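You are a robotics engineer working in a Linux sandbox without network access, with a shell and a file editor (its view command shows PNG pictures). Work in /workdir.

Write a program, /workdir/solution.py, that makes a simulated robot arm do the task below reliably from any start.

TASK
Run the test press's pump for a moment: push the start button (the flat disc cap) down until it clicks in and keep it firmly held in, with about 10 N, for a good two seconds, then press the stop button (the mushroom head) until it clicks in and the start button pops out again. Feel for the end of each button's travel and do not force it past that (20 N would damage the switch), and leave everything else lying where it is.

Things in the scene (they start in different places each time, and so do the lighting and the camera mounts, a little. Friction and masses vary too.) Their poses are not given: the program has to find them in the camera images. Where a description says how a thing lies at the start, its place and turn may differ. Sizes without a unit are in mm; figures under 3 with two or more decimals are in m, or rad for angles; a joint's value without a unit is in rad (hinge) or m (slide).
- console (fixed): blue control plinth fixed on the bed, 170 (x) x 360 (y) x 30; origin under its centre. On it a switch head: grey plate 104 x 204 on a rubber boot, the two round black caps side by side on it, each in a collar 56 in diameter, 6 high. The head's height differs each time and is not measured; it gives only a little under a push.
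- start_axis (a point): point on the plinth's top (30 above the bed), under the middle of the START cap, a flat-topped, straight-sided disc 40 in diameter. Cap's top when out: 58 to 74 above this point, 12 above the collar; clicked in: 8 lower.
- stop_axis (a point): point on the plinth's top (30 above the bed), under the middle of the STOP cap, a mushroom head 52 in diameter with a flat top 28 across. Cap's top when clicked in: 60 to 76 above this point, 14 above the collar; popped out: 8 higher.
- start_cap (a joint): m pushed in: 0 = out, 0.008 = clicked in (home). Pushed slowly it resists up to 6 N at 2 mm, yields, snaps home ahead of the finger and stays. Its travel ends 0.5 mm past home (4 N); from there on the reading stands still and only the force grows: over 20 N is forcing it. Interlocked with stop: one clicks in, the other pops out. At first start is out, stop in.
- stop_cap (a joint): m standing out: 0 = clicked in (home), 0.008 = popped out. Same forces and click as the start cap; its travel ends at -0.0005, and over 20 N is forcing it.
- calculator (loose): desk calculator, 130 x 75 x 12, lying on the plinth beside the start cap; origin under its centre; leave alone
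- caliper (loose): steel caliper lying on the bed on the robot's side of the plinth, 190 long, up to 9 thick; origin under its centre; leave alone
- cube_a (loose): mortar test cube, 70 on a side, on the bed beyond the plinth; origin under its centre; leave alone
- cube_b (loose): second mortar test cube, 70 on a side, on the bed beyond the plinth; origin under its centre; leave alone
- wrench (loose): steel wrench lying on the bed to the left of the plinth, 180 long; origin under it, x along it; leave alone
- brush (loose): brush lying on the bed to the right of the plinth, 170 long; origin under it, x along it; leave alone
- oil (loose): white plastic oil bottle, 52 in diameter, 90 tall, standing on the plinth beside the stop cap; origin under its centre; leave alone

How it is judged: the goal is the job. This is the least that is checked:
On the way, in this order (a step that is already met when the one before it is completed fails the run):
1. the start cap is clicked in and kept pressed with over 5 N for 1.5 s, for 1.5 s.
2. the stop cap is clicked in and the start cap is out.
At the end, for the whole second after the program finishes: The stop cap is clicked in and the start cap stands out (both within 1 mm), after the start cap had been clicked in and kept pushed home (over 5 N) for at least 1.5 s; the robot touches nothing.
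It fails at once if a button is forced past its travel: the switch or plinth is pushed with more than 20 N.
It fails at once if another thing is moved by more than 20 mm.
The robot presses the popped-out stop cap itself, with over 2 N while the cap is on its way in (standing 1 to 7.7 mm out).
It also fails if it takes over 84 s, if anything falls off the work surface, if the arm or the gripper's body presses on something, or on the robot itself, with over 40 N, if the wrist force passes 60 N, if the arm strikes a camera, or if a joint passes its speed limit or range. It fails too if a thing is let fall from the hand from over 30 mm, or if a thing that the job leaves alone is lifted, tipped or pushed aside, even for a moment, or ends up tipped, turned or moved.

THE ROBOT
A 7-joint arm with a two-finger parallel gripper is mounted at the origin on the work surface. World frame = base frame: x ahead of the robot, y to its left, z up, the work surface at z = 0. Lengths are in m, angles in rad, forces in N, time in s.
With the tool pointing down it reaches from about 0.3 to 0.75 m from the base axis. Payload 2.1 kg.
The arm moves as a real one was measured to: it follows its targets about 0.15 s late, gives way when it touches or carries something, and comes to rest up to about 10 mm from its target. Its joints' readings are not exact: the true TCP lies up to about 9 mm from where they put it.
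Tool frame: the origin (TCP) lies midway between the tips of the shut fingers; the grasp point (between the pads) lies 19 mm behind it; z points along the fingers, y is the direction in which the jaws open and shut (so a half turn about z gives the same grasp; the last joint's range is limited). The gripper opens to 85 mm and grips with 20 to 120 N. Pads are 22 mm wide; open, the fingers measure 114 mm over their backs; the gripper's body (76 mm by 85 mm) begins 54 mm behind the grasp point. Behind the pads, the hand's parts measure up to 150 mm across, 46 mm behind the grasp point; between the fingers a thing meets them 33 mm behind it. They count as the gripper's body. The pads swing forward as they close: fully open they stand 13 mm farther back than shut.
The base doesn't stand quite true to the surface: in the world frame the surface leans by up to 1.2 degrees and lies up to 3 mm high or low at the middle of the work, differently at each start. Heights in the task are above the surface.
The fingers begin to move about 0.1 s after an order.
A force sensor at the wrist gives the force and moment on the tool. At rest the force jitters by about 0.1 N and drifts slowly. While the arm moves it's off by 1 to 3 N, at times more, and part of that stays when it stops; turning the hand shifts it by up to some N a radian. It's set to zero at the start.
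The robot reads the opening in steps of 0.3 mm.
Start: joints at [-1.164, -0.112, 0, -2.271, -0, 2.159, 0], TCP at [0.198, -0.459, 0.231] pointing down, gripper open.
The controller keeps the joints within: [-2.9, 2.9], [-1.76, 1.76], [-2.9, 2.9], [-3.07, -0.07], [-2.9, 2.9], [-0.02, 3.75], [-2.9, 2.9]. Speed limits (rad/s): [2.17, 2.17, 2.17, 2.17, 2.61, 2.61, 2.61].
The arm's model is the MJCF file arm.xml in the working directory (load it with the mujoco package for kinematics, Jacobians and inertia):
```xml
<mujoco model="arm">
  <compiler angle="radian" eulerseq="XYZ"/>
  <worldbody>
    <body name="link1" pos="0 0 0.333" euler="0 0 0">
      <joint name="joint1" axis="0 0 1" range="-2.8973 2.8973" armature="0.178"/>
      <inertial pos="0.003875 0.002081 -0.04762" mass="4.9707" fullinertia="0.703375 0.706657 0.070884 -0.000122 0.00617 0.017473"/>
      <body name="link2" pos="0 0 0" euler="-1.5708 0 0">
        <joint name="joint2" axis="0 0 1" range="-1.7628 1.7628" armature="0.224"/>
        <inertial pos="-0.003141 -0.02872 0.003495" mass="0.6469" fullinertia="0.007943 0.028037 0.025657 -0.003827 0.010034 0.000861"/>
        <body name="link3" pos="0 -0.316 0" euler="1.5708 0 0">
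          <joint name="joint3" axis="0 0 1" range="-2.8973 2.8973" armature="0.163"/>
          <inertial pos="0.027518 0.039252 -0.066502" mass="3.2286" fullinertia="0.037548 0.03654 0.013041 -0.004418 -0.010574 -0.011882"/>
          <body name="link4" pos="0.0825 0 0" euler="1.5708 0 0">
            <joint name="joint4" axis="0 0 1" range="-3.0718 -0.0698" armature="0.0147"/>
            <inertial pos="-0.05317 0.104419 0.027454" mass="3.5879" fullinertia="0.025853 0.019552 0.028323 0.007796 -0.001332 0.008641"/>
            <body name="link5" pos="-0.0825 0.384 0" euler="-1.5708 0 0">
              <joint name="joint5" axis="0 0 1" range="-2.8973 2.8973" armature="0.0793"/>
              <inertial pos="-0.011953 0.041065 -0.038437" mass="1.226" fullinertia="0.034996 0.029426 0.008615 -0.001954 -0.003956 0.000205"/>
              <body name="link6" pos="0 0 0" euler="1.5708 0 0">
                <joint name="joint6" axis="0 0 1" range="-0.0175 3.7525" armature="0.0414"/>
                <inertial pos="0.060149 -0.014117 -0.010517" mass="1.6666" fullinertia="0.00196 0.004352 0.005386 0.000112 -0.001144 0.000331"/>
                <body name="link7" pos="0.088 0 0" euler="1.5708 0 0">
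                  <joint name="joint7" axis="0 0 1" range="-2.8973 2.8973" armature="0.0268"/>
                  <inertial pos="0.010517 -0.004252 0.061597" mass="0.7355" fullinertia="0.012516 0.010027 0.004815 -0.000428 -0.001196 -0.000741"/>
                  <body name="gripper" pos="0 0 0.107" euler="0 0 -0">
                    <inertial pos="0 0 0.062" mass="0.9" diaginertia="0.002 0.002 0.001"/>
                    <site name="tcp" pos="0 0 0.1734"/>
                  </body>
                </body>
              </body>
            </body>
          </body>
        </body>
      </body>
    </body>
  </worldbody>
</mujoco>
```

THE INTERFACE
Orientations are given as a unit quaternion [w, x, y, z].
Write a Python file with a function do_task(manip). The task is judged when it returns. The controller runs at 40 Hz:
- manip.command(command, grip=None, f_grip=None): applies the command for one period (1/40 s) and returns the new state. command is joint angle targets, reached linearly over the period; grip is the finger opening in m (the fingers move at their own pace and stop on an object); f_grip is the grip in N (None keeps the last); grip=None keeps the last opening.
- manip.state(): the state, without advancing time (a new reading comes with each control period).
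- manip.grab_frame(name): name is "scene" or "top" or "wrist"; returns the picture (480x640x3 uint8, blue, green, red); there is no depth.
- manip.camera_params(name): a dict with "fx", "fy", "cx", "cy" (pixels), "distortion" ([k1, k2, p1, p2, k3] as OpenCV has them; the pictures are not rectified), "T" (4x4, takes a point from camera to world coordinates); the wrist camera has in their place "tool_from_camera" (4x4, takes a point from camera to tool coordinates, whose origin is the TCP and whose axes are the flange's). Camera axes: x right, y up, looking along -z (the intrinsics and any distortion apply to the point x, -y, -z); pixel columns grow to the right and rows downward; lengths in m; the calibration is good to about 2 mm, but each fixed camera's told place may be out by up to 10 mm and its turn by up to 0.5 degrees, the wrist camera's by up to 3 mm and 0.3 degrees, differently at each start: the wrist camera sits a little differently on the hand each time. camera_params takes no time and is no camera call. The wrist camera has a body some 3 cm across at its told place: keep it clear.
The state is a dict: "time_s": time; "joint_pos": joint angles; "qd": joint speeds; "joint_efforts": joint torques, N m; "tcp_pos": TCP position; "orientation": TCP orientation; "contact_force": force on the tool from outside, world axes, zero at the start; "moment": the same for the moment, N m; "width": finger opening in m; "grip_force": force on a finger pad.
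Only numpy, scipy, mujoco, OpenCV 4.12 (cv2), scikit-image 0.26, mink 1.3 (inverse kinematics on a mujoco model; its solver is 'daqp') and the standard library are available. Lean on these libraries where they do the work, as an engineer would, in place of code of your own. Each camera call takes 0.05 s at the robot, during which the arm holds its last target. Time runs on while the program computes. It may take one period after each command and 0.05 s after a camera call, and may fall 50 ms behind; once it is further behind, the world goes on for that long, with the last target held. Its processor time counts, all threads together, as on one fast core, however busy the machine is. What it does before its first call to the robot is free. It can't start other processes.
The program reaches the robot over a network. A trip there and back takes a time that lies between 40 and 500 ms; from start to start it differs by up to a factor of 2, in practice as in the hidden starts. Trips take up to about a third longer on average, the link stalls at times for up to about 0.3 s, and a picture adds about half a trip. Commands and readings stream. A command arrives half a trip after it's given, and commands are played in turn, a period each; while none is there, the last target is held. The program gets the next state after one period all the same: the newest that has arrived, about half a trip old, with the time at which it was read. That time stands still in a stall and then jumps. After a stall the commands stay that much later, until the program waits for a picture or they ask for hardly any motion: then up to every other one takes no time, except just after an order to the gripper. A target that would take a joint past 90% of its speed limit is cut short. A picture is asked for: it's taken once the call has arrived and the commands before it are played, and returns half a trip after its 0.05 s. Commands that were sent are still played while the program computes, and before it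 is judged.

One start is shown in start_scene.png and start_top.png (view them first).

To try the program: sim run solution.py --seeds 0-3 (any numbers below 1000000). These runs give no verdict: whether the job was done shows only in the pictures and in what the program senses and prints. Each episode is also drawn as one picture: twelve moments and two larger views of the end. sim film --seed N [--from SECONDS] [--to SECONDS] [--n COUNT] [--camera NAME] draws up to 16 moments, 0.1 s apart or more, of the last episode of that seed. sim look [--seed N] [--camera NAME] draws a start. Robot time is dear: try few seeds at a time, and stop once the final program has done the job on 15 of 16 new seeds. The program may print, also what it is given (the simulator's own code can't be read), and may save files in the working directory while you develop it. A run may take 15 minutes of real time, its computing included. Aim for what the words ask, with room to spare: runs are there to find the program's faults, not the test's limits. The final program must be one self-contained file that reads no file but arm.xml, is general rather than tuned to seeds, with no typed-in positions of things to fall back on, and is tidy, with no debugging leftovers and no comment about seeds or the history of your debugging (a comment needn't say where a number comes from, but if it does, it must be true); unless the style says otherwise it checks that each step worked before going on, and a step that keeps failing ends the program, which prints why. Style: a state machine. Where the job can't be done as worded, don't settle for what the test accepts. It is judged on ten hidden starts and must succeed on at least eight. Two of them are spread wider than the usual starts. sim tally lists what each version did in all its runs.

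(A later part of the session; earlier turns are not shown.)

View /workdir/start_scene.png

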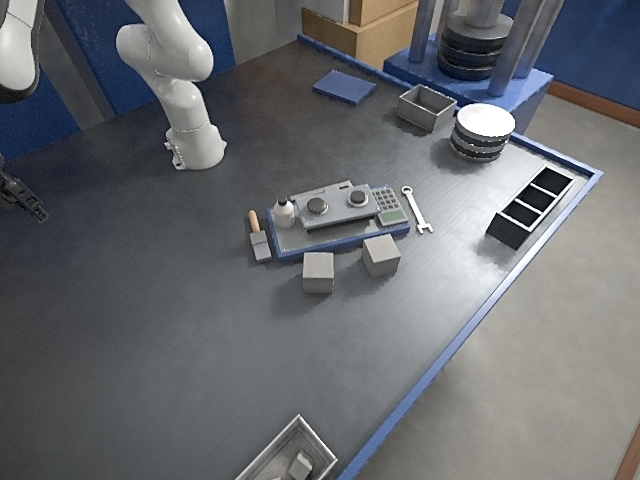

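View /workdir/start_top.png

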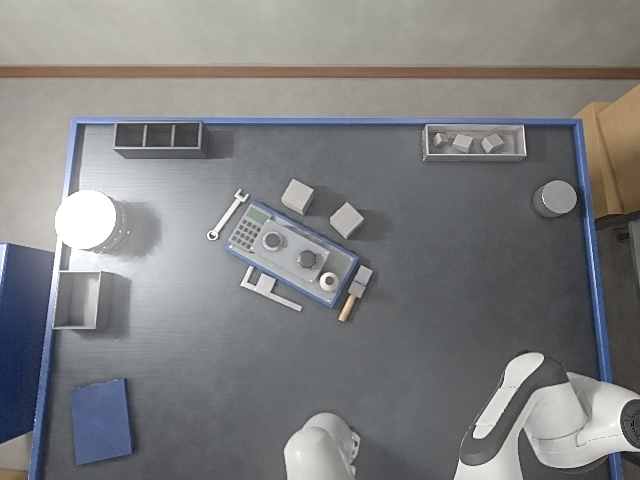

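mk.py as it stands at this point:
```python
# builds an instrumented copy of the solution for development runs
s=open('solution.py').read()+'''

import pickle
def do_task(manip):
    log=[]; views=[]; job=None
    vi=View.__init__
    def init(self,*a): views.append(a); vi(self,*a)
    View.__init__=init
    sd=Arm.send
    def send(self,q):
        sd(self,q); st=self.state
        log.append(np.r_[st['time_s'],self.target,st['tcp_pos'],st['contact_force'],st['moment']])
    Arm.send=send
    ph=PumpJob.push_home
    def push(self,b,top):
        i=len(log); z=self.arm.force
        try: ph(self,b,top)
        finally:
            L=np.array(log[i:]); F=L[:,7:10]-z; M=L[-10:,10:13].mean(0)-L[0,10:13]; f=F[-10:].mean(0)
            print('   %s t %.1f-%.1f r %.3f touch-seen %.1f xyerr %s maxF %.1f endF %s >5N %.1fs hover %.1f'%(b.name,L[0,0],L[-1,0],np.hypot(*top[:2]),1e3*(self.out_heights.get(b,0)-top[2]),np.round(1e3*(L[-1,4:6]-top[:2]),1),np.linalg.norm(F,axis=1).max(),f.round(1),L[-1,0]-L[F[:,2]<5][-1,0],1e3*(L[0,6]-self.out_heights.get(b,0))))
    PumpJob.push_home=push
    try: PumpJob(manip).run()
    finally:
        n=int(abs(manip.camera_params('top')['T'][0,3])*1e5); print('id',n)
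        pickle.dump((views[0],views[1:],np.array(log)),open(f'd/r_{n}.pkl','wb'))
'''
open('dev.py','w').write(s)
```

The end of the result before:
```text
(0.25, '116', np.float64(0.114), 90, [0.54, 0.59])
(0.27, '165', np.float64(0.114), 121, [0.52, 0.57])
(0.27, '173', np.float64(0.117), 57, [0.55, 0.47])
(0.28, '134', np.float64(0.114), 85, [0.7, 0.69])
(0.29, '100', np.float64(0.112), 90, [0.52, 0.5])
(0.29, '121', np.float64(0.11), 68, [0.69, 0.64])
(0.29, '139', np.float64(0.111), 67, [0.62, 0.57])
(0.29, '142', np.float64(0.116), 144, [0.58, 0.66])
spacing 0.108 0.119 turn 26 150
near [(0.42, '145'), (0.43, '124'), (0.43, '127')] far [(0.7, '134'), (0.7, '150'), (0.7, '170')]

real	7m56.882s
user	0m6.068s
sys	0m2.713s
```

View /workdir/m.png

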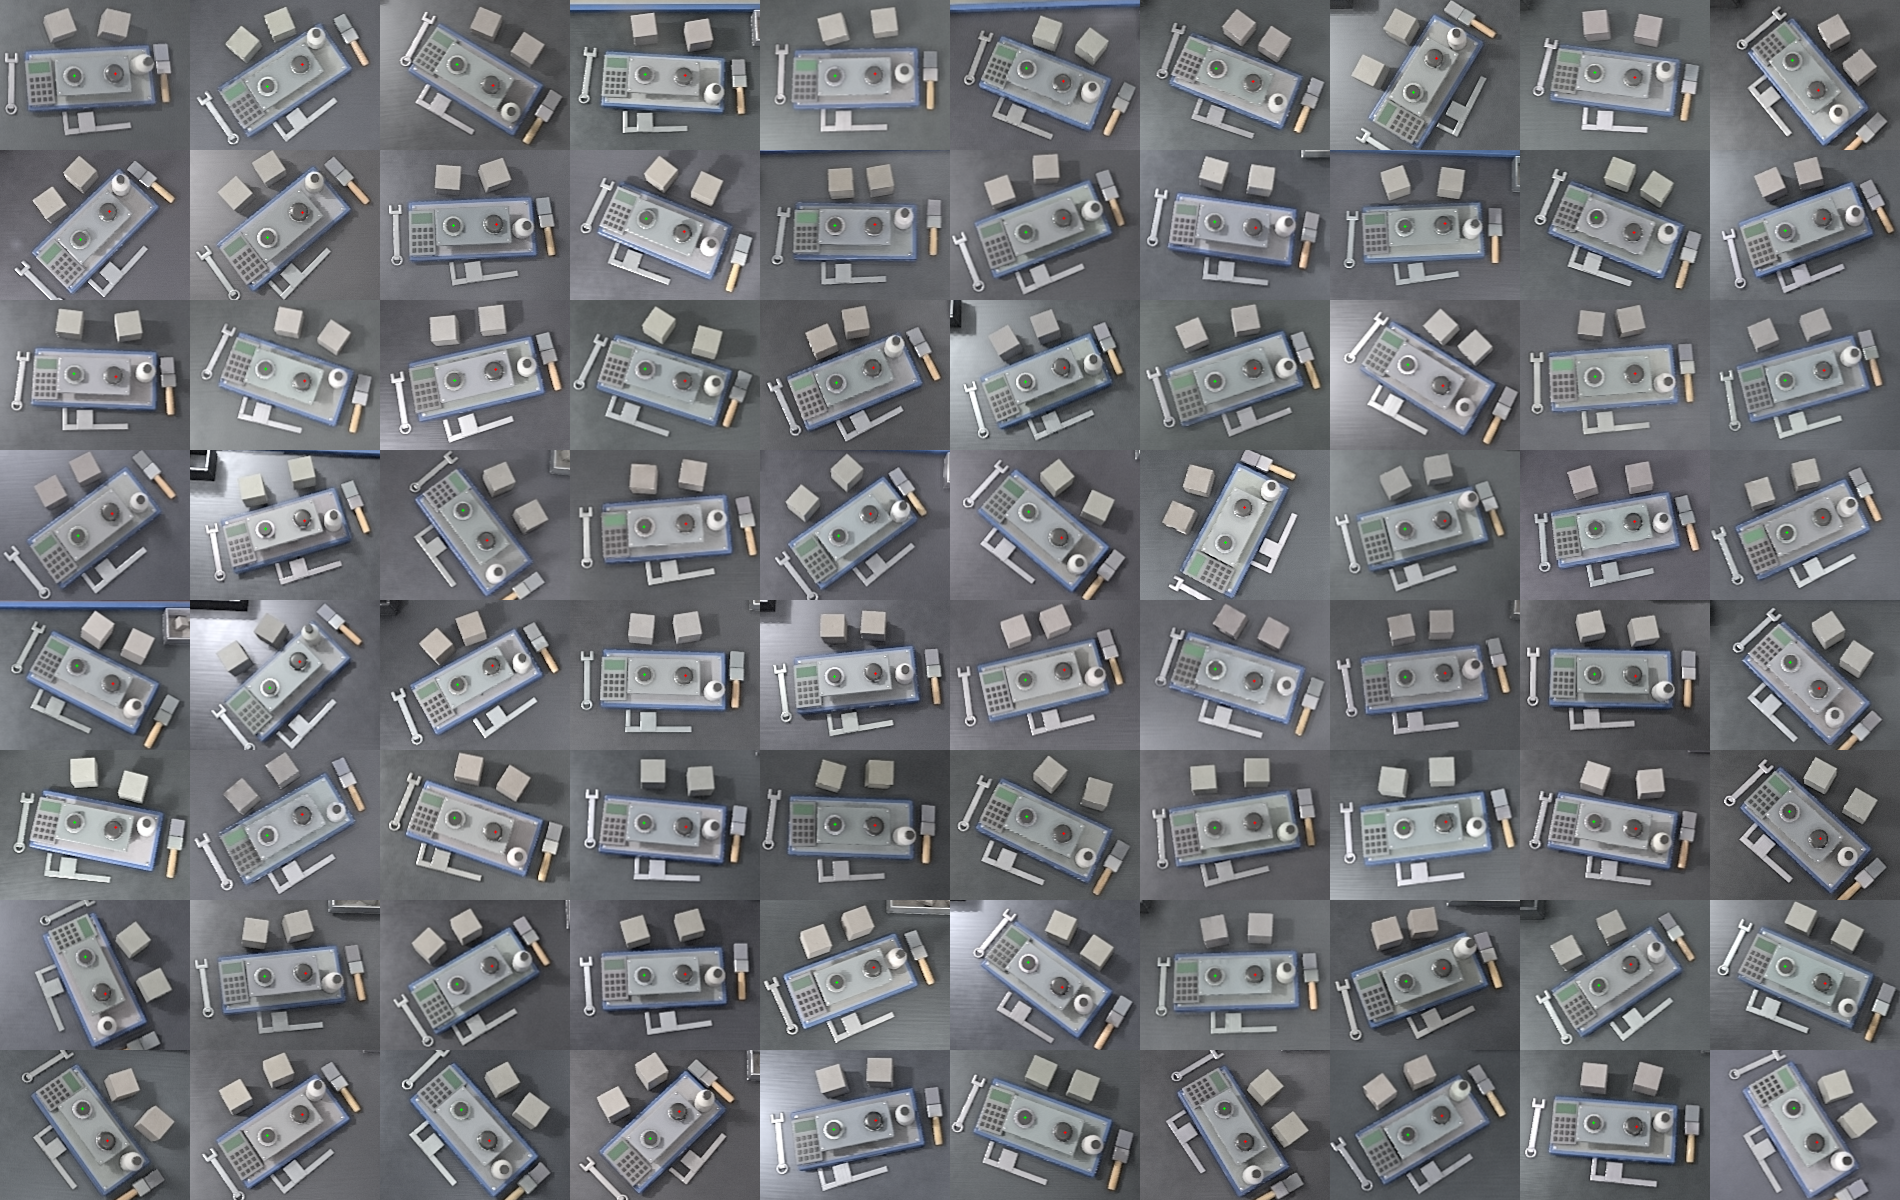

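```bash
cd /workdir; python mk.py; python - <<'E'
s=open('dev.py').read()
s=s.replace("    try: PumpJob(manip).run()","""    ps=PumpJob.press_start
    def p2(self):
        ps(self)
        try: self.check_start_out()
        except StepFailed as e: print('   (expected)',e)
    PumpJob.press_start=p2
    mc=PumpJob.measure_caps
    def m2(self):
        for k in (2,1,0):
            self.failures['x']=k
            try: mc(self); print('   look',k,[np.round(1e3*t,1) for t in self.tops.values()])
            except StepFailed as e: print('   look',k,e)
    PumpJob.measure_caps=m2
    try: PumpJob(manip).run()""")
open('dev2.py','w').write(s)
E
sim run dev2.py --seeds 116,134,145
```

```text
seed 116: ran (44.23 s, 0.89 s of it while the program computed)
  peaks (forces smoothed over 0.04 s; joint_speed as a share of its limit): {'wrist_N': 10.2, 'joint_speed': 0.48}
  printed:
       look 2 [array([ 501.7, -190.5,   97. ]), array([ 509. , -301.5,   98.6])]
       look 1 [array([ 496.5, -192.4,   93.4]), array([ 503.8, -301.6,   94.3])]
       look 0 [array([ 499.5, -193.1,   94.5]), array([ 505.9, -303.2,   97.6])]
    The start cap is in (9.0 mm down) and was held for 2.3 s with 9.7 N.
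       start t 11.7-23.5 r 0.535 touch-seen 1.9 xyerr [0.1 0.2] maxF 10.6 endF [-2.8  1.4 10. ] >5N 5.2s hover 23.9
       (expected) the start cap has not popped out (3 mm above its collar)
    The stop cap is in (9.4 mm down) and was held for 0.2 s with 9.1 N.
       stop t 29.4-39.5 r 0.590 touch-seen 0.8 xyerr [ 0.2 -0.2] maxF 9.7 endF [-2.6  0.9  9.1] >5N 3.2s hover 24.0
    The start cap is out again, 11 mm above its collar.
    Done at 42.7 s: the pump was run and stopped.
    id 35776
seed 134: ran (43.83 s, 0.79 s of it while the program computed)
  peaks (forces smoothed over 0.04 s; joint_speed as a share of its limit): {'wrist_N': 10.43, 'joint_speed': 0.48}
  printed:
       look 2 [array([695.7,  23.5,  96.1]), array([692.1, -87.3,  98.4])]
       look 1 [array([691.3,  21.9,  94.6]), array([687.9, -87.4,  94.9])]
       look 0 [array([694. ,  22.2,  94.6]), array([690. , -88. ,  97.4])]
    The start cap is in (9.1 mm down) and was held for 2.3 s with 9.4 N.
       start t 11.5-23.2 r 0.694 touch-seen 3.9 xyerr [ 0. -0.] maxF 10.6 endF [-3.8  1.   9.7] >5N 5.3s hover 21.9
       (expected) the start cap has not popped out (4 mm above its collar)
    The stop cap is in (9.3 mm down) and was held for 0.2 s with 9.0 N.
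       stop t 28.6-39.1 r 0.696 touch-seen 1.7 xyerr [0.2 0. ] maxF 10.0 endF [-3.7 -0.7  9.1] >5N 3.8s hover 23.2
    The start cap is out again, 12 mm above its collar.
    Done at 42.3 s: the pump was run and stopped.
    id 36217
seed 145: ran (42.58 s, 0.81 s of it while the program computed)
  peaks (forces smoothed over 0.04 s; joint_speed as a share of its limit): {'wrist_N': 10.39, 'joint_speed': 0.48}
  printed:
       look 2 [array([516.4, -37.4, 100. ]), array([ 438.4, -115.9,  101.1])]
       look 1 [array([511.2, -36.2,  99.8]), array([ 434.9, -113.4,   98.6])]
       look 0 [array([513.2, -38.3,  98.3]), array([ 434.9, -116.2,   99.1])]
    The start cap is in (9.1 mm down) and was held for 2.3 s with 9.6 N.
       start t 11.2-23.2 r 0.515 touch-seen -1.2 xyerr [ 0.6 -0. ] maxF 10.4 endF [-2.9  1.1  9.9] >5N 4.8s hover 26.1
       (expected) the start cap has not popped out (3 mm above its collar)
    The stop cap is in (9.2 mm down) and was held for 0.2 s with 9.1 N.
       stop t 28.7-38.1 r 0.450 touch-seen -0.1 xyerr [ 0.6 -0.5] maxF 9.8 endF [-3.   0.9  9.2] >5N 1.8s hover 25.1
    The start cap is out again, 11 mm above its collar.
    Done at 41.1 s: the pump was run and stopped.
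    id 32542
seed 116 drawn, picture: /workdir/pics/film_17_116.png
seed 134 drawn, picture: /workdir/pics/film_17_134.png
seed 145 drawn, picture: /workdir/pics/film_17_145.png
3 run
```

```bash
cd /workdir; sim film --seed 145 --from 16 --to 38 --n 12 --camera wrist; sed -n 20,85p solution.py; sed -n '/^class Step(/,$p' solution.py; awk 'length>120' solution.py
```

```text
picture: /workdir/pics/part_0_145.png
PERIOD = 1 / 40
UP = np.array([0.0, 0.0, 1.0])

# The console.
PLINTH_SIZE = (0.170, 0.360)
PLINTH_TOP = 0.030
MEAN_CAP_HEIGHT = 0.096
CAP_HEIGHT_RANGE = (0.065, 0.135)  # with room for the errors of the arm and the camera
CAP_SPACING_RANGE = (0.090, 0.130)
COLLAR_RIM_RADIUS = 0.0275
START_RISE_IN, START_RISE_OUT = 0.004, 0.012  # the start cap's top above its collar
TRAVEL = 0.008


@dataclass(frozen=True)
class Button:
    name: str
    radius: float  # of the cap's dark outline
    rim_drop: float  # how far that outline lies below the cap's top
    hold_time: float


START = Button("start", radius=0.0196, rim_drop=0.0, hold_time=2.3)
STOP = Button("stop", radius=0.026, rim_drop=0.007, hold_time=0.2)

# Seeing.
MIN_PLINTH_SCORE = 0.15
MIN_DISC_CONTRAST = 0.18
MIN_OUTLINE_SCORE = 0.50

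# Moving. Heights are those of the fingertips above a cap.
LOOK_HEIGHT = 0.110
# Shifts along the tool's x and y: the first puts the camera over the caps, the others get out of a glare.
LOOK_SHIFTS = ((0.055, 0.015), (0.015, 0.080), (0.015, -0.030))
CHECK_HEIGHT = 0.095
TRANSIT_HEIGHT = 0.055
HOVER_HEIGHT = 0.025
MAX_REACH = 0.73
MEAN_JOINT_SPEED = 0.55
MEAN_TOOL_SPEED = 0.10
REST_SPEED = 0.015  # joints slower than this count as still

# Pressing.
PRESS_FORCE = 10.0
FORCE_BAND = (9.0, 12.0)
TOUCH_FORCE = 3.0
ABORT_FORCE = 15.0
FORCE_GAIN = 0.0008  # speed per newton of force error; low, as readings can be most of a second late
MAX_PRESS_SPEED = 0.006
CENTRING_GAIN = 0.7
MIN_CLICK_TRAVEL = 0.005
MAX_PRESS_DEPTH = 0.030  # of the fingertips below the cap's top as seen
PRESS_TIMEOUT = 22.0

MAX_ATTEMPTS = 3
LAST_RETRY_TIME = 62.0


class StepFailed(Exception):
    """A step's own check found that it did not work."""


# ---------------------------------------------------------------------------------------------- seeing

class View:
    """One picture, with the camera's model and its pose in the world."""
class Step(Enum):
    FIND_CONSOLE = auto()
    MEASURE_CAPS = auto()
    PRESS_START = auto()
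    PRESS_STOP = auto()
    CHECK_START_OUT = auto()
    DONE = auto()


class PumpJob:
    """The state machine. Each step checks its own result and raises StepFailed if it did not work."""

    def __init__(self, manip):
        self.arm = Arm(manip)
        self.failures = Counter()
        self.tops = {}  # the middle of each cap's top, as seen
        self.out_heights = {}  # the highest TCP height at which each cap was felt
        self.tool_x = None
        self.pump_has_run = False

    def run(self):
        # step: (action, next step, step to go back to on failure)
        table = {
            Step.FIND_CONSOLE: (self.find_console, Step.MEASURE_CAPS, Step.FIND_CONSOLE),
            Step.MEASURE_CAPS: (self.measure_caps, Step.PRESS_START, Step.MEASURE_CAPS),
            Step.PRESS_START: (self.press_start, Step.PRESS_STOP, Step.MEASURE_CAPS),
            Step.PRESS_STOP: (self.press_stop, Step.CHECK_START_OUT, Step.MEASURE_CAPS),
            Step.CHECK_START_OUT: (self.check_start_out, Step.DONE, Step.PRESS_STOP),
        }
        step = Step.FIND_CONSOLE
        while step is not Step.DONE:
            action, following, fallback = table[step]
            try:
                action()
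            except StepFailed as reason:
                self.failures[step] += 1
                print(f"{step.name} failed at {self.arm.time:.1f} s: {reason}")
                if self.failures[step] >= MAX_ATTEMPTS or self.arm.time > LAST_RETRY_TIME:
                    print("Giving up: " + ("the step keeps failing." if self.failures[step] >= MAX_ATTEMPTS
                                           else "no time for another attempt."))
                    if START in self.out_heights:
                        print("The pump may still be running.")
                    return
                step = fallback
            else:
                step = Step.PRESS_STOP if following is Step.PRESS_START and self.pump_has_run else following
        print(f"Done at {self.arm.time:.1f} s: the pump was run and stopped.")

    def find_console(self):
        cameras = ("top", "scene")
        self.tops = find_caps(self.arm.fixed_view(cameras[self.failures[Step.FIND_CONSOLE] % 2]))
        # The caps are to lie side by side in the wrist picture, with the tool's x away from the base.
        across = np.cross(self.tops[STOP] - self.tops[START], UP)
        self.tool_x = across / np.linalg.norm(across) * np.copysign(1, across @ self.tops[START])

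    def measure_caps(self):
        ahead, aside = LOOK_SHIFTS[sum(self.failures.values()) % len(LOOK_SHIFTS)]
        shift = ahead * self.tool_x + aside * np.cross(-UP, self.tool_x)
        middle = (self.tops[START] + self.tops[STOP]) / 2
        self.arm.swing_to(within_reach(middle + shift + LOOK_HEIGHT * UP), self.tool_x)
        tops = fit_caps(self.arm.wrist_view(), self.tops)
        spacing = np.linalg.norm(tops[STOP] - tops[START])
        if not CAP_SPACING_RANGE[0] < spacing < CAP_SPACING_RANGE[1]:
            raise StepFailed(f"the caps seem {spacing * 1000:.0f} mm apart")
        self.tops = tops

    def press_start(self):
        self.press(START, self.tops[START])
        self.pump_has_run = True

    def press_stop(self):
        self.press(STOP, self.tops[STOP] + TRAVEL * UP)  # it has popped out since it was first seen

    def check_start_out(self):
        self.arm.line_to(self.tops[START] + CHECK_HEIGHT * UP)
        view = self.arm.wrist_view()
        rise = start_cap_rise(view, fit_cap(view, START, self.tops[START]))
        if rise < (START_RISE_IN + START_RISE_OUT) / 2:
            raise StepFailed(f"the start cap has not popped out ({rise * 1000:.0f} mm above its collar)")
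        print(f"The start cap is out again, {rise * 1000:.0f} mm above its collar.")

    def press(self, button, top):
        """Press a button home from straight above, hold it, and lift off again whatever came of it."""
        arm = self.arm
        arm.line_to(top + TRANSIT_HEIGHT * UP)
        arm.line_to(top + HOVER_HEIGHT * UP)
        arm.settle()
        if arm.state["width"] > 0.004:
            raise StepFailed("the fingers have not shut")
        try:
            self.push_home(button, top)
        finally:
            arm.line_to(np.array([*arm.target[:2], top[2] + TRANSIT_HEIGHT]))

    def push_home(self, button, top):
        """Feed down until the force stands at PRESS_FORCE for the hold time, and check that the cap clicked.

        The cap yields well below PRESS_FORCE, so that force is only reached at the end of its travel.
        """
        arm = self.arm
        zero, began = arm.force, arm.time
        touched, stale_readings, held = False, 0, []
        while not held or arm.time - held[0][0] < button.hold_time:
            force = arm.force - zero
            push = force[2]
            if np.linalg.norm(force) > ABORT_FORCE:
                raise StepFailed(f"the force on the {button.name} cap rose to {np.linalg.norm(force):.1f} N")
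            if arm.position[2] < top[2] - MAX_PRESS_DEPTH or arm.time > began + PRESS_TIMEOUT:
                raise StepFailed(f"the end of the {button.name} cap's travel was not felt")
            if push > TOUCH_FORCE and not touched:
                touched = True
                self.out_heights[button] = max(arm.position[2], self.out_heights.get(button, 0.0))
            if FORCE_BAND[0] < push < FORCE_BAND[1]:
                held.append((arm.time, push))
            elif abs(push - PRESS_FORCE) > 2.0:
                held = []

            velocity = np.zeros(3)
            if stale_readings < 3:  # don't feed on blindly while the link stalls
                velocity[2] = -np.clip(FORCE_GAIN * (PRESS_FORCE - push), -MAX_PRESS_SPEED, MAX_PRESS_SPEED)
                if not touched:
                    velocity[:2] = CENTRING_GAIN * (top - arm.position)[:2]
            previous_time = arm.time
            arm.step_to(arm.target + velocity * PERIOD)
            stale_readings = 0 if arm.time > previous_time else stale_readings + 1

        travel = self.out_heights[button] - arm.position[2]
        if travel < MIN_CLICK_TRAVEL:
            raise StepFailed(f"the {button.name} cap gave only {travel * 1000:.1f} mm and did not click")
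        print(f"The {button.name} cap is in ({travel * 1000:.1f} mm down) and was held for "
              f"{arm.time - held[0][0]:.1f} s with {np.mean([push for _, push in held]):.1f} N.")


def do_task(manip):
    PumpJob(manip).run()
```

View /workdir/pics/part_0_145.png

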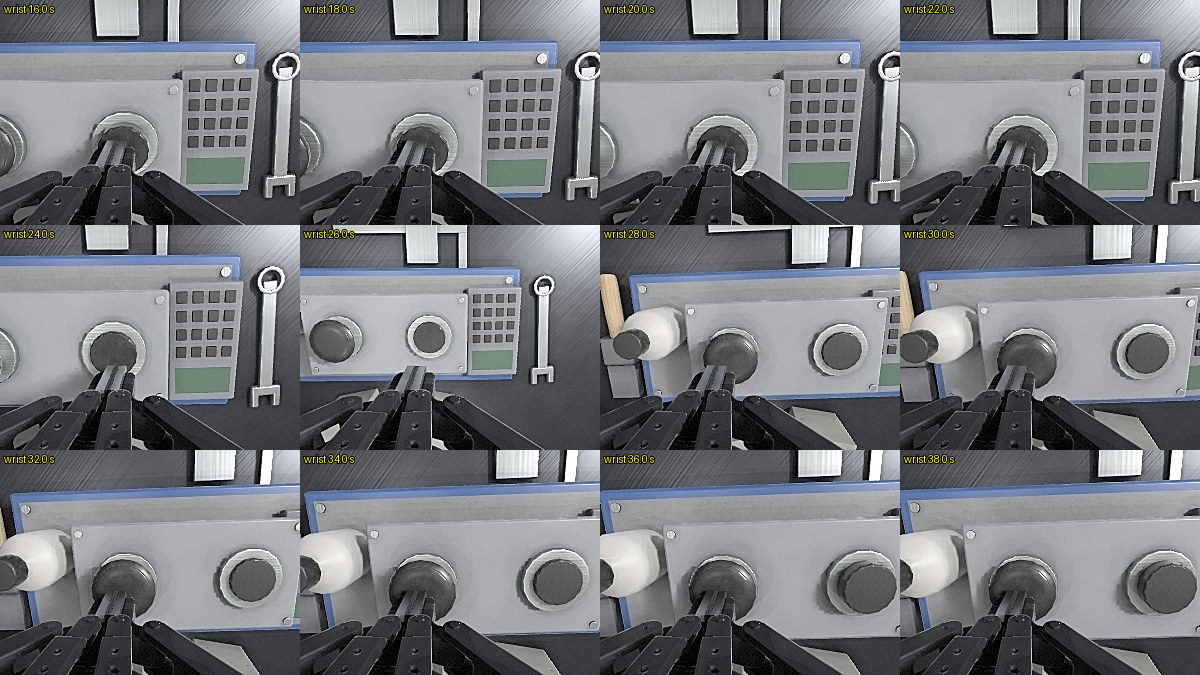

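```bash
cd /workdir; python - <<'E'
s=open('solution.py').read()
def R(a,b):
    global s
    assert a in s,a
    s=s.replace(a,b)
R("FORCE_BAND = (9.0, 12.0)\n","HOLD_BEGIN_ERROR, HOLD_BREAK_ERROR = 1.0, 2.0  # force errors at which the hold starts and starts over\n")
R("""            if FORCE_BAND[0] < push < FORCE_BAND[1]:
                held.append((arm.time, push))
            elif abs(push - PRESS_FORCE) > 2.0:
""","""            if abs(push - PRESS_FORCE) < (HOLD_BREAK_ERROR if held else HOLD_BEGIN_ERROR):
                held.append((arm.time, push))
            else:
""")
open('solution.py','w').write(s)
E
sim run solution.py --seeds 2000-2007 | grep -v drawn
```

```text
seed 2000: ran (36.31 s, 0.32 s of it while the program computed)
  peaks (forces smoothed over 0.04 s; joint_speed as a share of its limit): {'wrist_N': 10.47, 'joint_speed': 0.46}
  printed:
    The start cap is in (9.0 mm down) and was held for 2.3 s with 9.6 N.
    The stop cap is in (9.2 mm down) and was held for 0.2 s with 9.1 N.
    The start cap is out again, 13 mm above its collar.
    Done at 34.8 s: the pump was run and stopped.
seed 2001: ran (38.59 s, 0.51 s of it while the program computed)
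  peaks (forces smoothed over 0.04 s; joint_speed as a share of its limit): {'wrist_N': 10.71, 'joint_speed': 0.47}
  printed:
    The start cap is in (9.0 mm down) and was held for 2.3 s with 9.5 N.
    The stop cap is in (9.2 mm down) and was held for 0.2 s with 9.0 N.
    The start cap is out again, 11 mm above its collar.
    Done at 37.1 s: the pump was run and stopped.
seed 2002: ran (37.08 s, 0.34 s of it while the program computed)
  peaks (forces smoothed over 0.04 s; joint_speed as a share of its limit): {'wrist_N': 9.96, 'joint_speed': 0.48}
  printed:
    The start cap is in (9.0 mm down) and was held for 2.3 s with 9.5 N.
    The stop cap is in (9.0 mm down) and was held for 0.2 s with 9.2 N.
    The start cap is out again, 11 mm above its collar.
    Done at 35.4 s: the pump was run and stopped.
seed 2003: ran (34.49 s, 0.47 s of it while the program computed)
  peaks (forces smoothed over 0.04 s; joint_speed as a share of its limit): {'wrist_N': 10.22, 'joint_speed': 0.48}
  printed:
    The start cap is in (9.1 mm down) and was held for 2.3 s with 9.7 N.
    The stop cap is in (9.2 mm down) and was held for 0.2 s with 9.2 N.
    The start cap is out again, 11 mm above its collar.
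    Done at 32.9 s: the pump was run and stopped.
seed 2004: ran (36.87 s, 0.32 s of it while the program computed)
  peaks (forces smoothed over 0.04 s; joint_speed as a share of its limit): {'wrist_N': 10.5, 'joint_speed': 0.5}
  printed:
    The start cap is in (9.0 mm down) and was held for 2.3 s with 9.5 N.
    The stop cap is in (9.4 mm down) and was held for 0.2 s with 9.1 N.
    The start cap is out again, 11 mm above its collar.
    Done at 35.3 s: the pump was run and stopped.
seed 2005: ran (36.0 s, 0.57 s of it while the program computed)
  peaks (forces smoothed over 0.04 s; joint_speed as a share of its limit): {'wrist_N': 10.4, 'joint_speed': 0.48}
  printed:
    The start cap is in (9.1 mm down) and was held for 2.3 s with 9.7 N.
    The stop cap is in (9.2 mm down) and was held for 0.2 s with 9.1 N.
    The start cap is out again, 11 mm above its collar.
    Done at 34.4 s: the pump was run and stopped.
seed 2006: ran (37.43 s, 0.42 s of it while the program computed)
  peaks (forces smoothed over 0.04 s; joint_speed as a share of its limit): {'wrist_N': 10.23, 'joint_speed': 0.48}
  printed:
    The start cap is in (9.1 mm down) and was held for 2.3 s with 9.6 N.
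    The stop cap is in (9.3 mm down) and was held for 0.2 s with 9.2 N.
    The start cap is out again, 11 mm above its collar.
    Done at 35.9 s: the pump was run and stopped.
seed 2007: ran (35.71 s, 0.41 s of it while the program computed)
  peaks (forces smoothed over 0.04 s; joint_speed as a share of its limit): {'wrist_N': 10.39, 'joint_speed': 0.47}
  printed:
    The start cap is in (9.0 mm down) and was held for 2.3 s with 9.7 N.
    The stop cap is in (9.0 mm down) and was held for 0.2 s with 9.1 N.
    The start cap is out again, 12 mm above its collar.
    Done at 34.0 s: the pump was run and stopped.
8 run
```

```bash
cd /workdir; sim run solution.py --seeds 2008-2015 | grep -v drawn; sim tally; ls pics | grep -E 'film.*_20[01]'
```

```text
seed 2008: ran (36.7 s, 0.51 s of it while the program computed)
  peaks (forces smoothed over 0.04 s; joint_speed as a share of its limit): {'wrist_N': 10.64, 'joint_speed': 0.47}
  printed:
    The start cap is in (9.0 mm down) and was held for 2.4 s with 9.7 N.
    The stop cap is in (9.2 mm down) and was held for 0.2 s with 9.3 N.
    The start cap is out again, 12 mm above its collar.
    Done at 35.1 s: the pump was run and stopped.
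seed 2009: ran (34.7 s, 0.51 s of it while the program computed)
  peaks (forces smoothed over 0.04 s; joint_speed as a share of its limit): {'wrist_N': 10.32, 'joint_speed': 0.48}
  printed:
    The start cap is in (9.0 mm down) and was held for 2.3 s with 9.8 N.
    The stop cap is in (9.2 mm down) and was held for 0.2 s with 9.2 N.
    The start cap is out again, 12 mm above its collar.
    Done at 33.1 s: the pump was run and stopped.
seed 2010: ran (35.75 s, 0.49 s of it while the program computed)
  peaks (forces smoothed over 0.04 s; joint_speed as a share of its limit): {'wrist_N': 10.66, 'joint_speed': 0.48}
  printed:
    The start cap is in (9.2 mm down) and was held for 2.3 s with 9.6 N.
    The stop cap is in (9.0 mm down) and was held for 0.2 s with 9.1 N.
    The start cap is out again, 12 mm above its collar.
    Done at 34.2 s: the pump was run and stopped.
seed 2011: ran (35.43 s, 0.37 s of it while the program computed)
  peaks (forces smoothed over 0.04 s; joint_speed as a share of its limit): {'wrist_N': 10.55, 'joint_speed': 0.48}
  printed:
    The start cap is in (9.1 mm down) and was held for 2.3 s with 9.6 N.
    The stop cap is in (9.0 mm down) and was held for 0.2 s with 9.1 N.
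    The start cap is out again, 13 mm above its collar.
    Done at 33.8 s: the pump was run and stopped.
seed 2012: ran (37.27 s, 0.43 s of it while the program computed)
  peaks (forces smoothed over 0.04 s; joint_speed as a share of its limit): {'wrist_N': 10.26, 'joint_speed': 0.48}
  printed:
    The start cap is in (9.0 mm down) and was held for 2.3 s with 9.4 N.
    The stop cap is in (9.1 mm down) and was held for 0.2 s with 9.1 N.
    The start cap is out again, 11 mm above its collar.
    Done at 35.7 s: the pump was run and stopped.
seed 2013: ran (37.82 s, 0.3 s of it while the program computed)
  peaks (forces smoothed over 0.04 s; joint_speed as a share of its limit): {'wrist_N': 10.43, 'joint_speed': 0.48}
  printed:
    The start cap is in (9.0 mm down) and was held for 2.3 s with 9.5 N.
    The stop cap is in (9.3 mm down) and was held for 0.2 s with 9.1 N.
    The start cap is out again, 13 mm above its collar.
    Done at 36.2 s: the pump was run and stopped.
seed 2014: ran (36.66 s, 0.53 s of it while the program computed)
  peaks (forces smoothed over 0.04 s; joint_speed as a share of its limit): {'wrist_N': 10.17, 'joint_speed': 0.47}
  printed:
    The start cap is in (9.0 mm down) and was held for 2.3 s with 9.4 N.
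    The stop cap is in (9.2 mm down) and was held for 0.3 s with 9.1 N.
    The start cap is out again, 12 mm above its collar.
    Done at 35.1 s: the pump was run and stopped.
seed 2015: ran (36.41 s, 0.45 s of it while the program computed)
  peaks (forces smoothed over 0.04 s; joint_speed as a share of its limit): {'wrist_N': 10.23, 'joint_speed': 0.48}
  printed:
    The start cap is in (9.0 mm down) and was held for 2.3 s with 9.6 N.
    The stop cap is in (9.4 mm down) and was held for 0.2 s with 9.1 N.
    The start cap is out again, 12 mm above its collar.
    Done at 34.9 s: the pump was run and stopped.
8 run
version 1, probe.py: 1 runs, on seeds 1; peak wrist force 0 N, highest fall 0 mm, largest shift of a thing to be left alone 0 mm
version 2, probe.py: 2 runs, on seeds 1-2; peak wrist force 11 N, highest fall 0 mm, largest shift of a thing to be left alone 0 mm
version 3, probe.py: 7 runs, on seeds 1,5-6,8,11,15,26; peak wrist force 5 N, highest fall 0 mm, largest shift of a thing to be left alone 0 mm
version 4, dev.py: 4 runs, on seeds 1,11,25,40; peak wrist force 11 N, highest fall 0 mm, largest shift of a thing to be left alone 0 mm
version 5, dev2.py: 3 runs, on seeds 116,134,145; peak wrist force 10 N, highest fall 0 mm, largest shift of a thing to be left alone 0 mm
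version 6, solution.py as it stands: 16 runs, on seeds 2000-2015; peak wrist force 11 N, highest fall 0 mm, largest shift of a thing to be left alone 0 mm
film_25_2000.png
film_25_2001.png
film_25_2002.png
film_25_2003.png
film_25_2004.png
film_25_2005.png
film_25_2006.png
film_25_2007.png
film_33_2008.png
film_33_2009.png
film_33_2010.png
film_33_2011.png
film_33_2012.png
film_33_2013.png
film_33_2014.png
film_33_2015.png
```

```bash
cd /workdir; python -c "
import cv2,glob,numpy as np
im=[cv2.resize(cv2.imread(f)[675:,:600],(480,360)) for f in sorted(glob.glob('pics/film_*_20[01]*.png'))]
cv2.imwrite('m.png',np.vstack([np.hstack(im[i:i+4]) for i in range(0,16,4)]))"; mkdir -p scratch; mv d dev*.py mk.py pl.py probe.py t?.py vis.py scratch/; grep -n -i -E 'seed|debug|pickle|open\(' solution.py; ls
```

View /workdir/m.png

```text
arm.xml
m.png
pics
scratch
solution.py
start_scene.png
start_top.png
```

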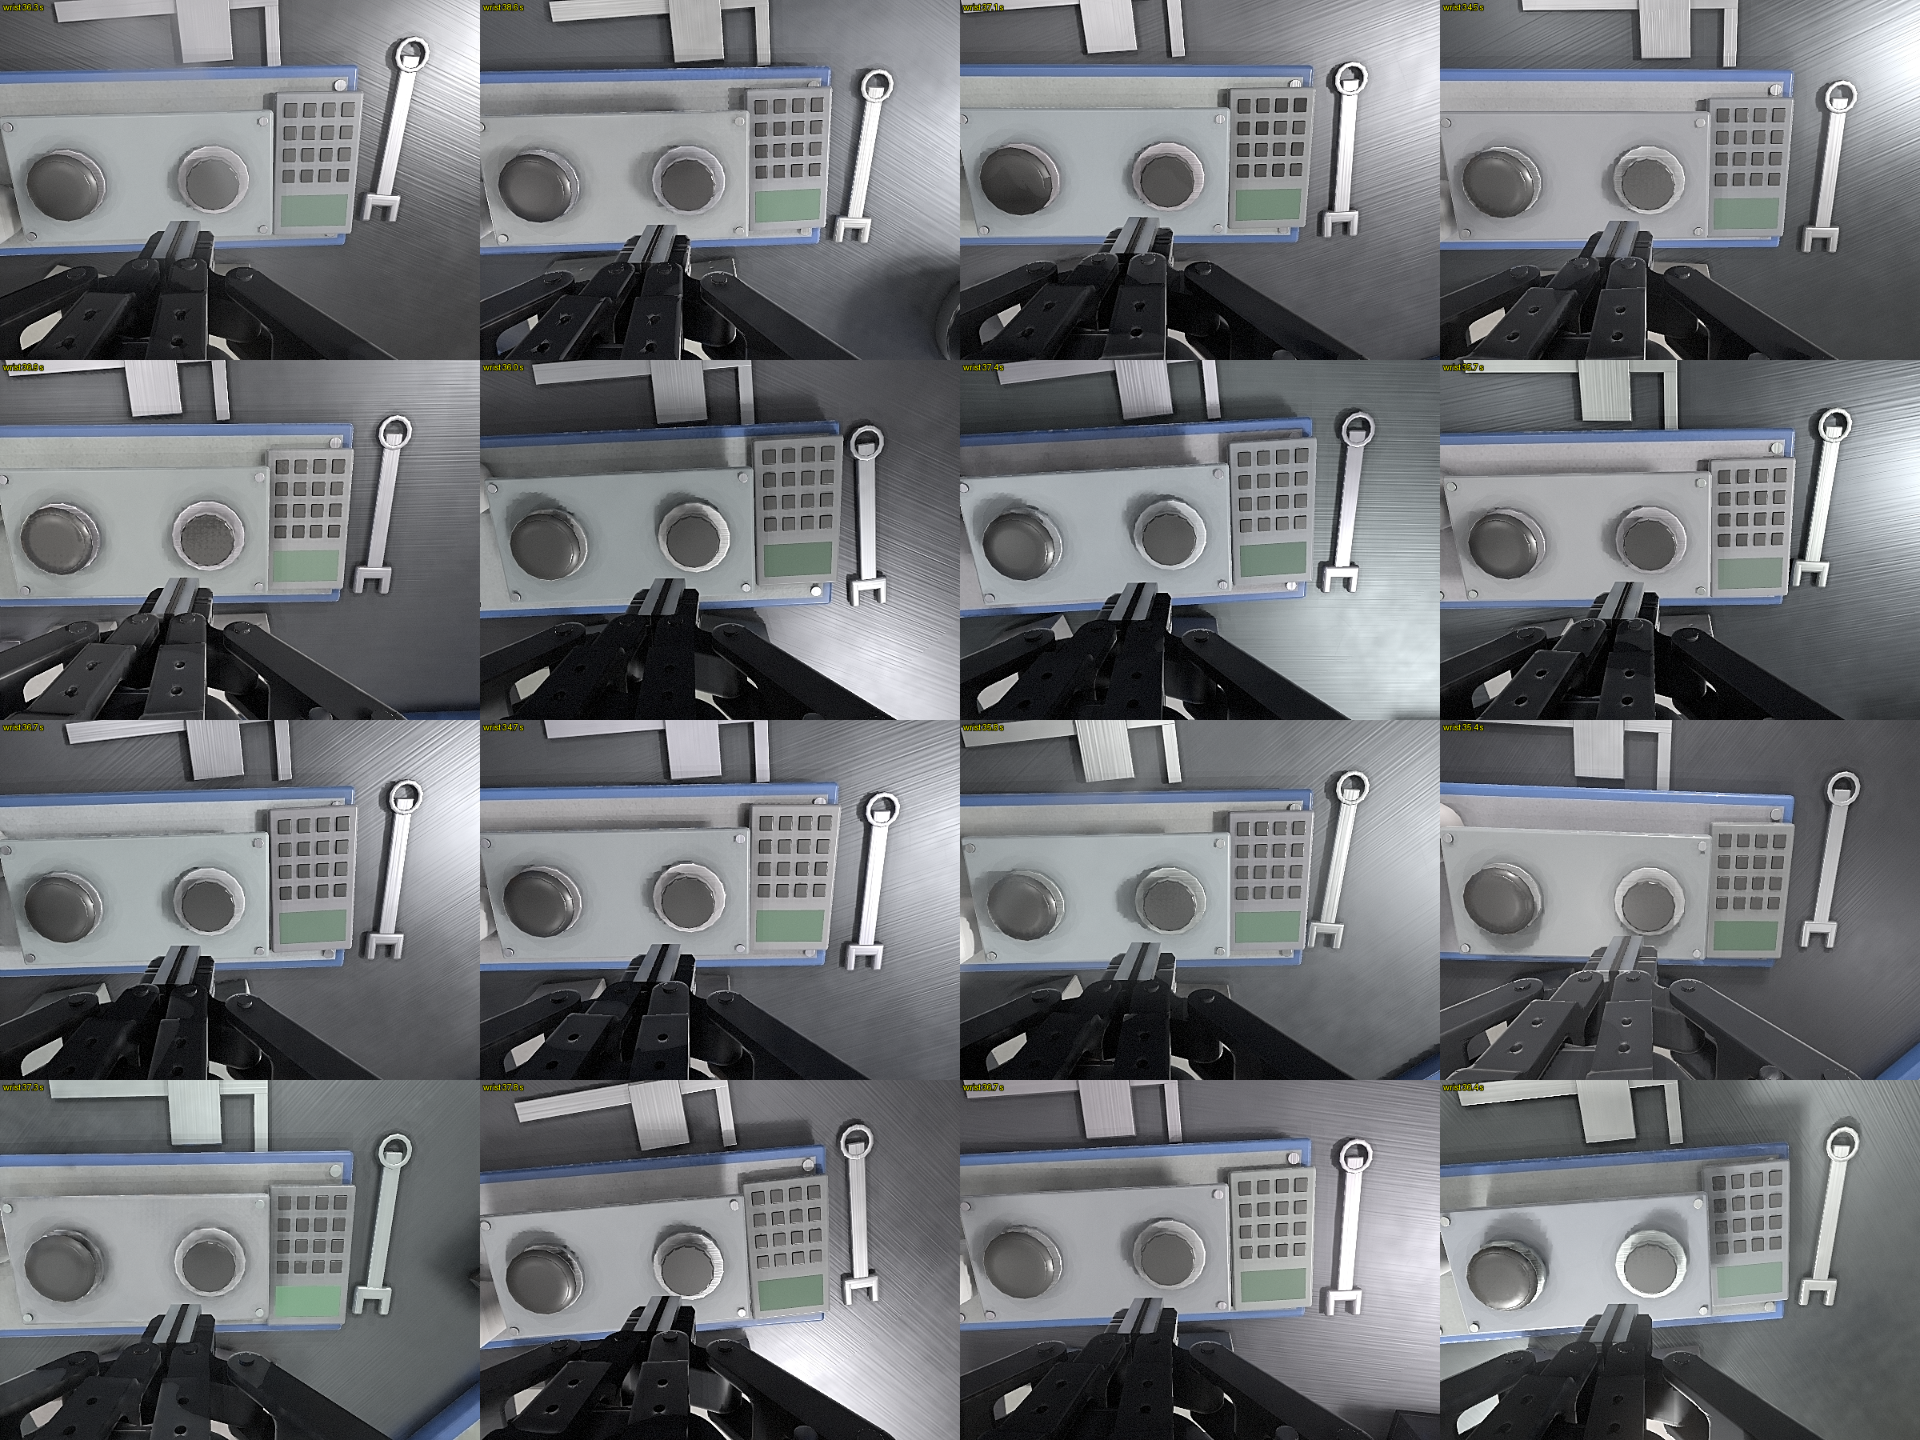

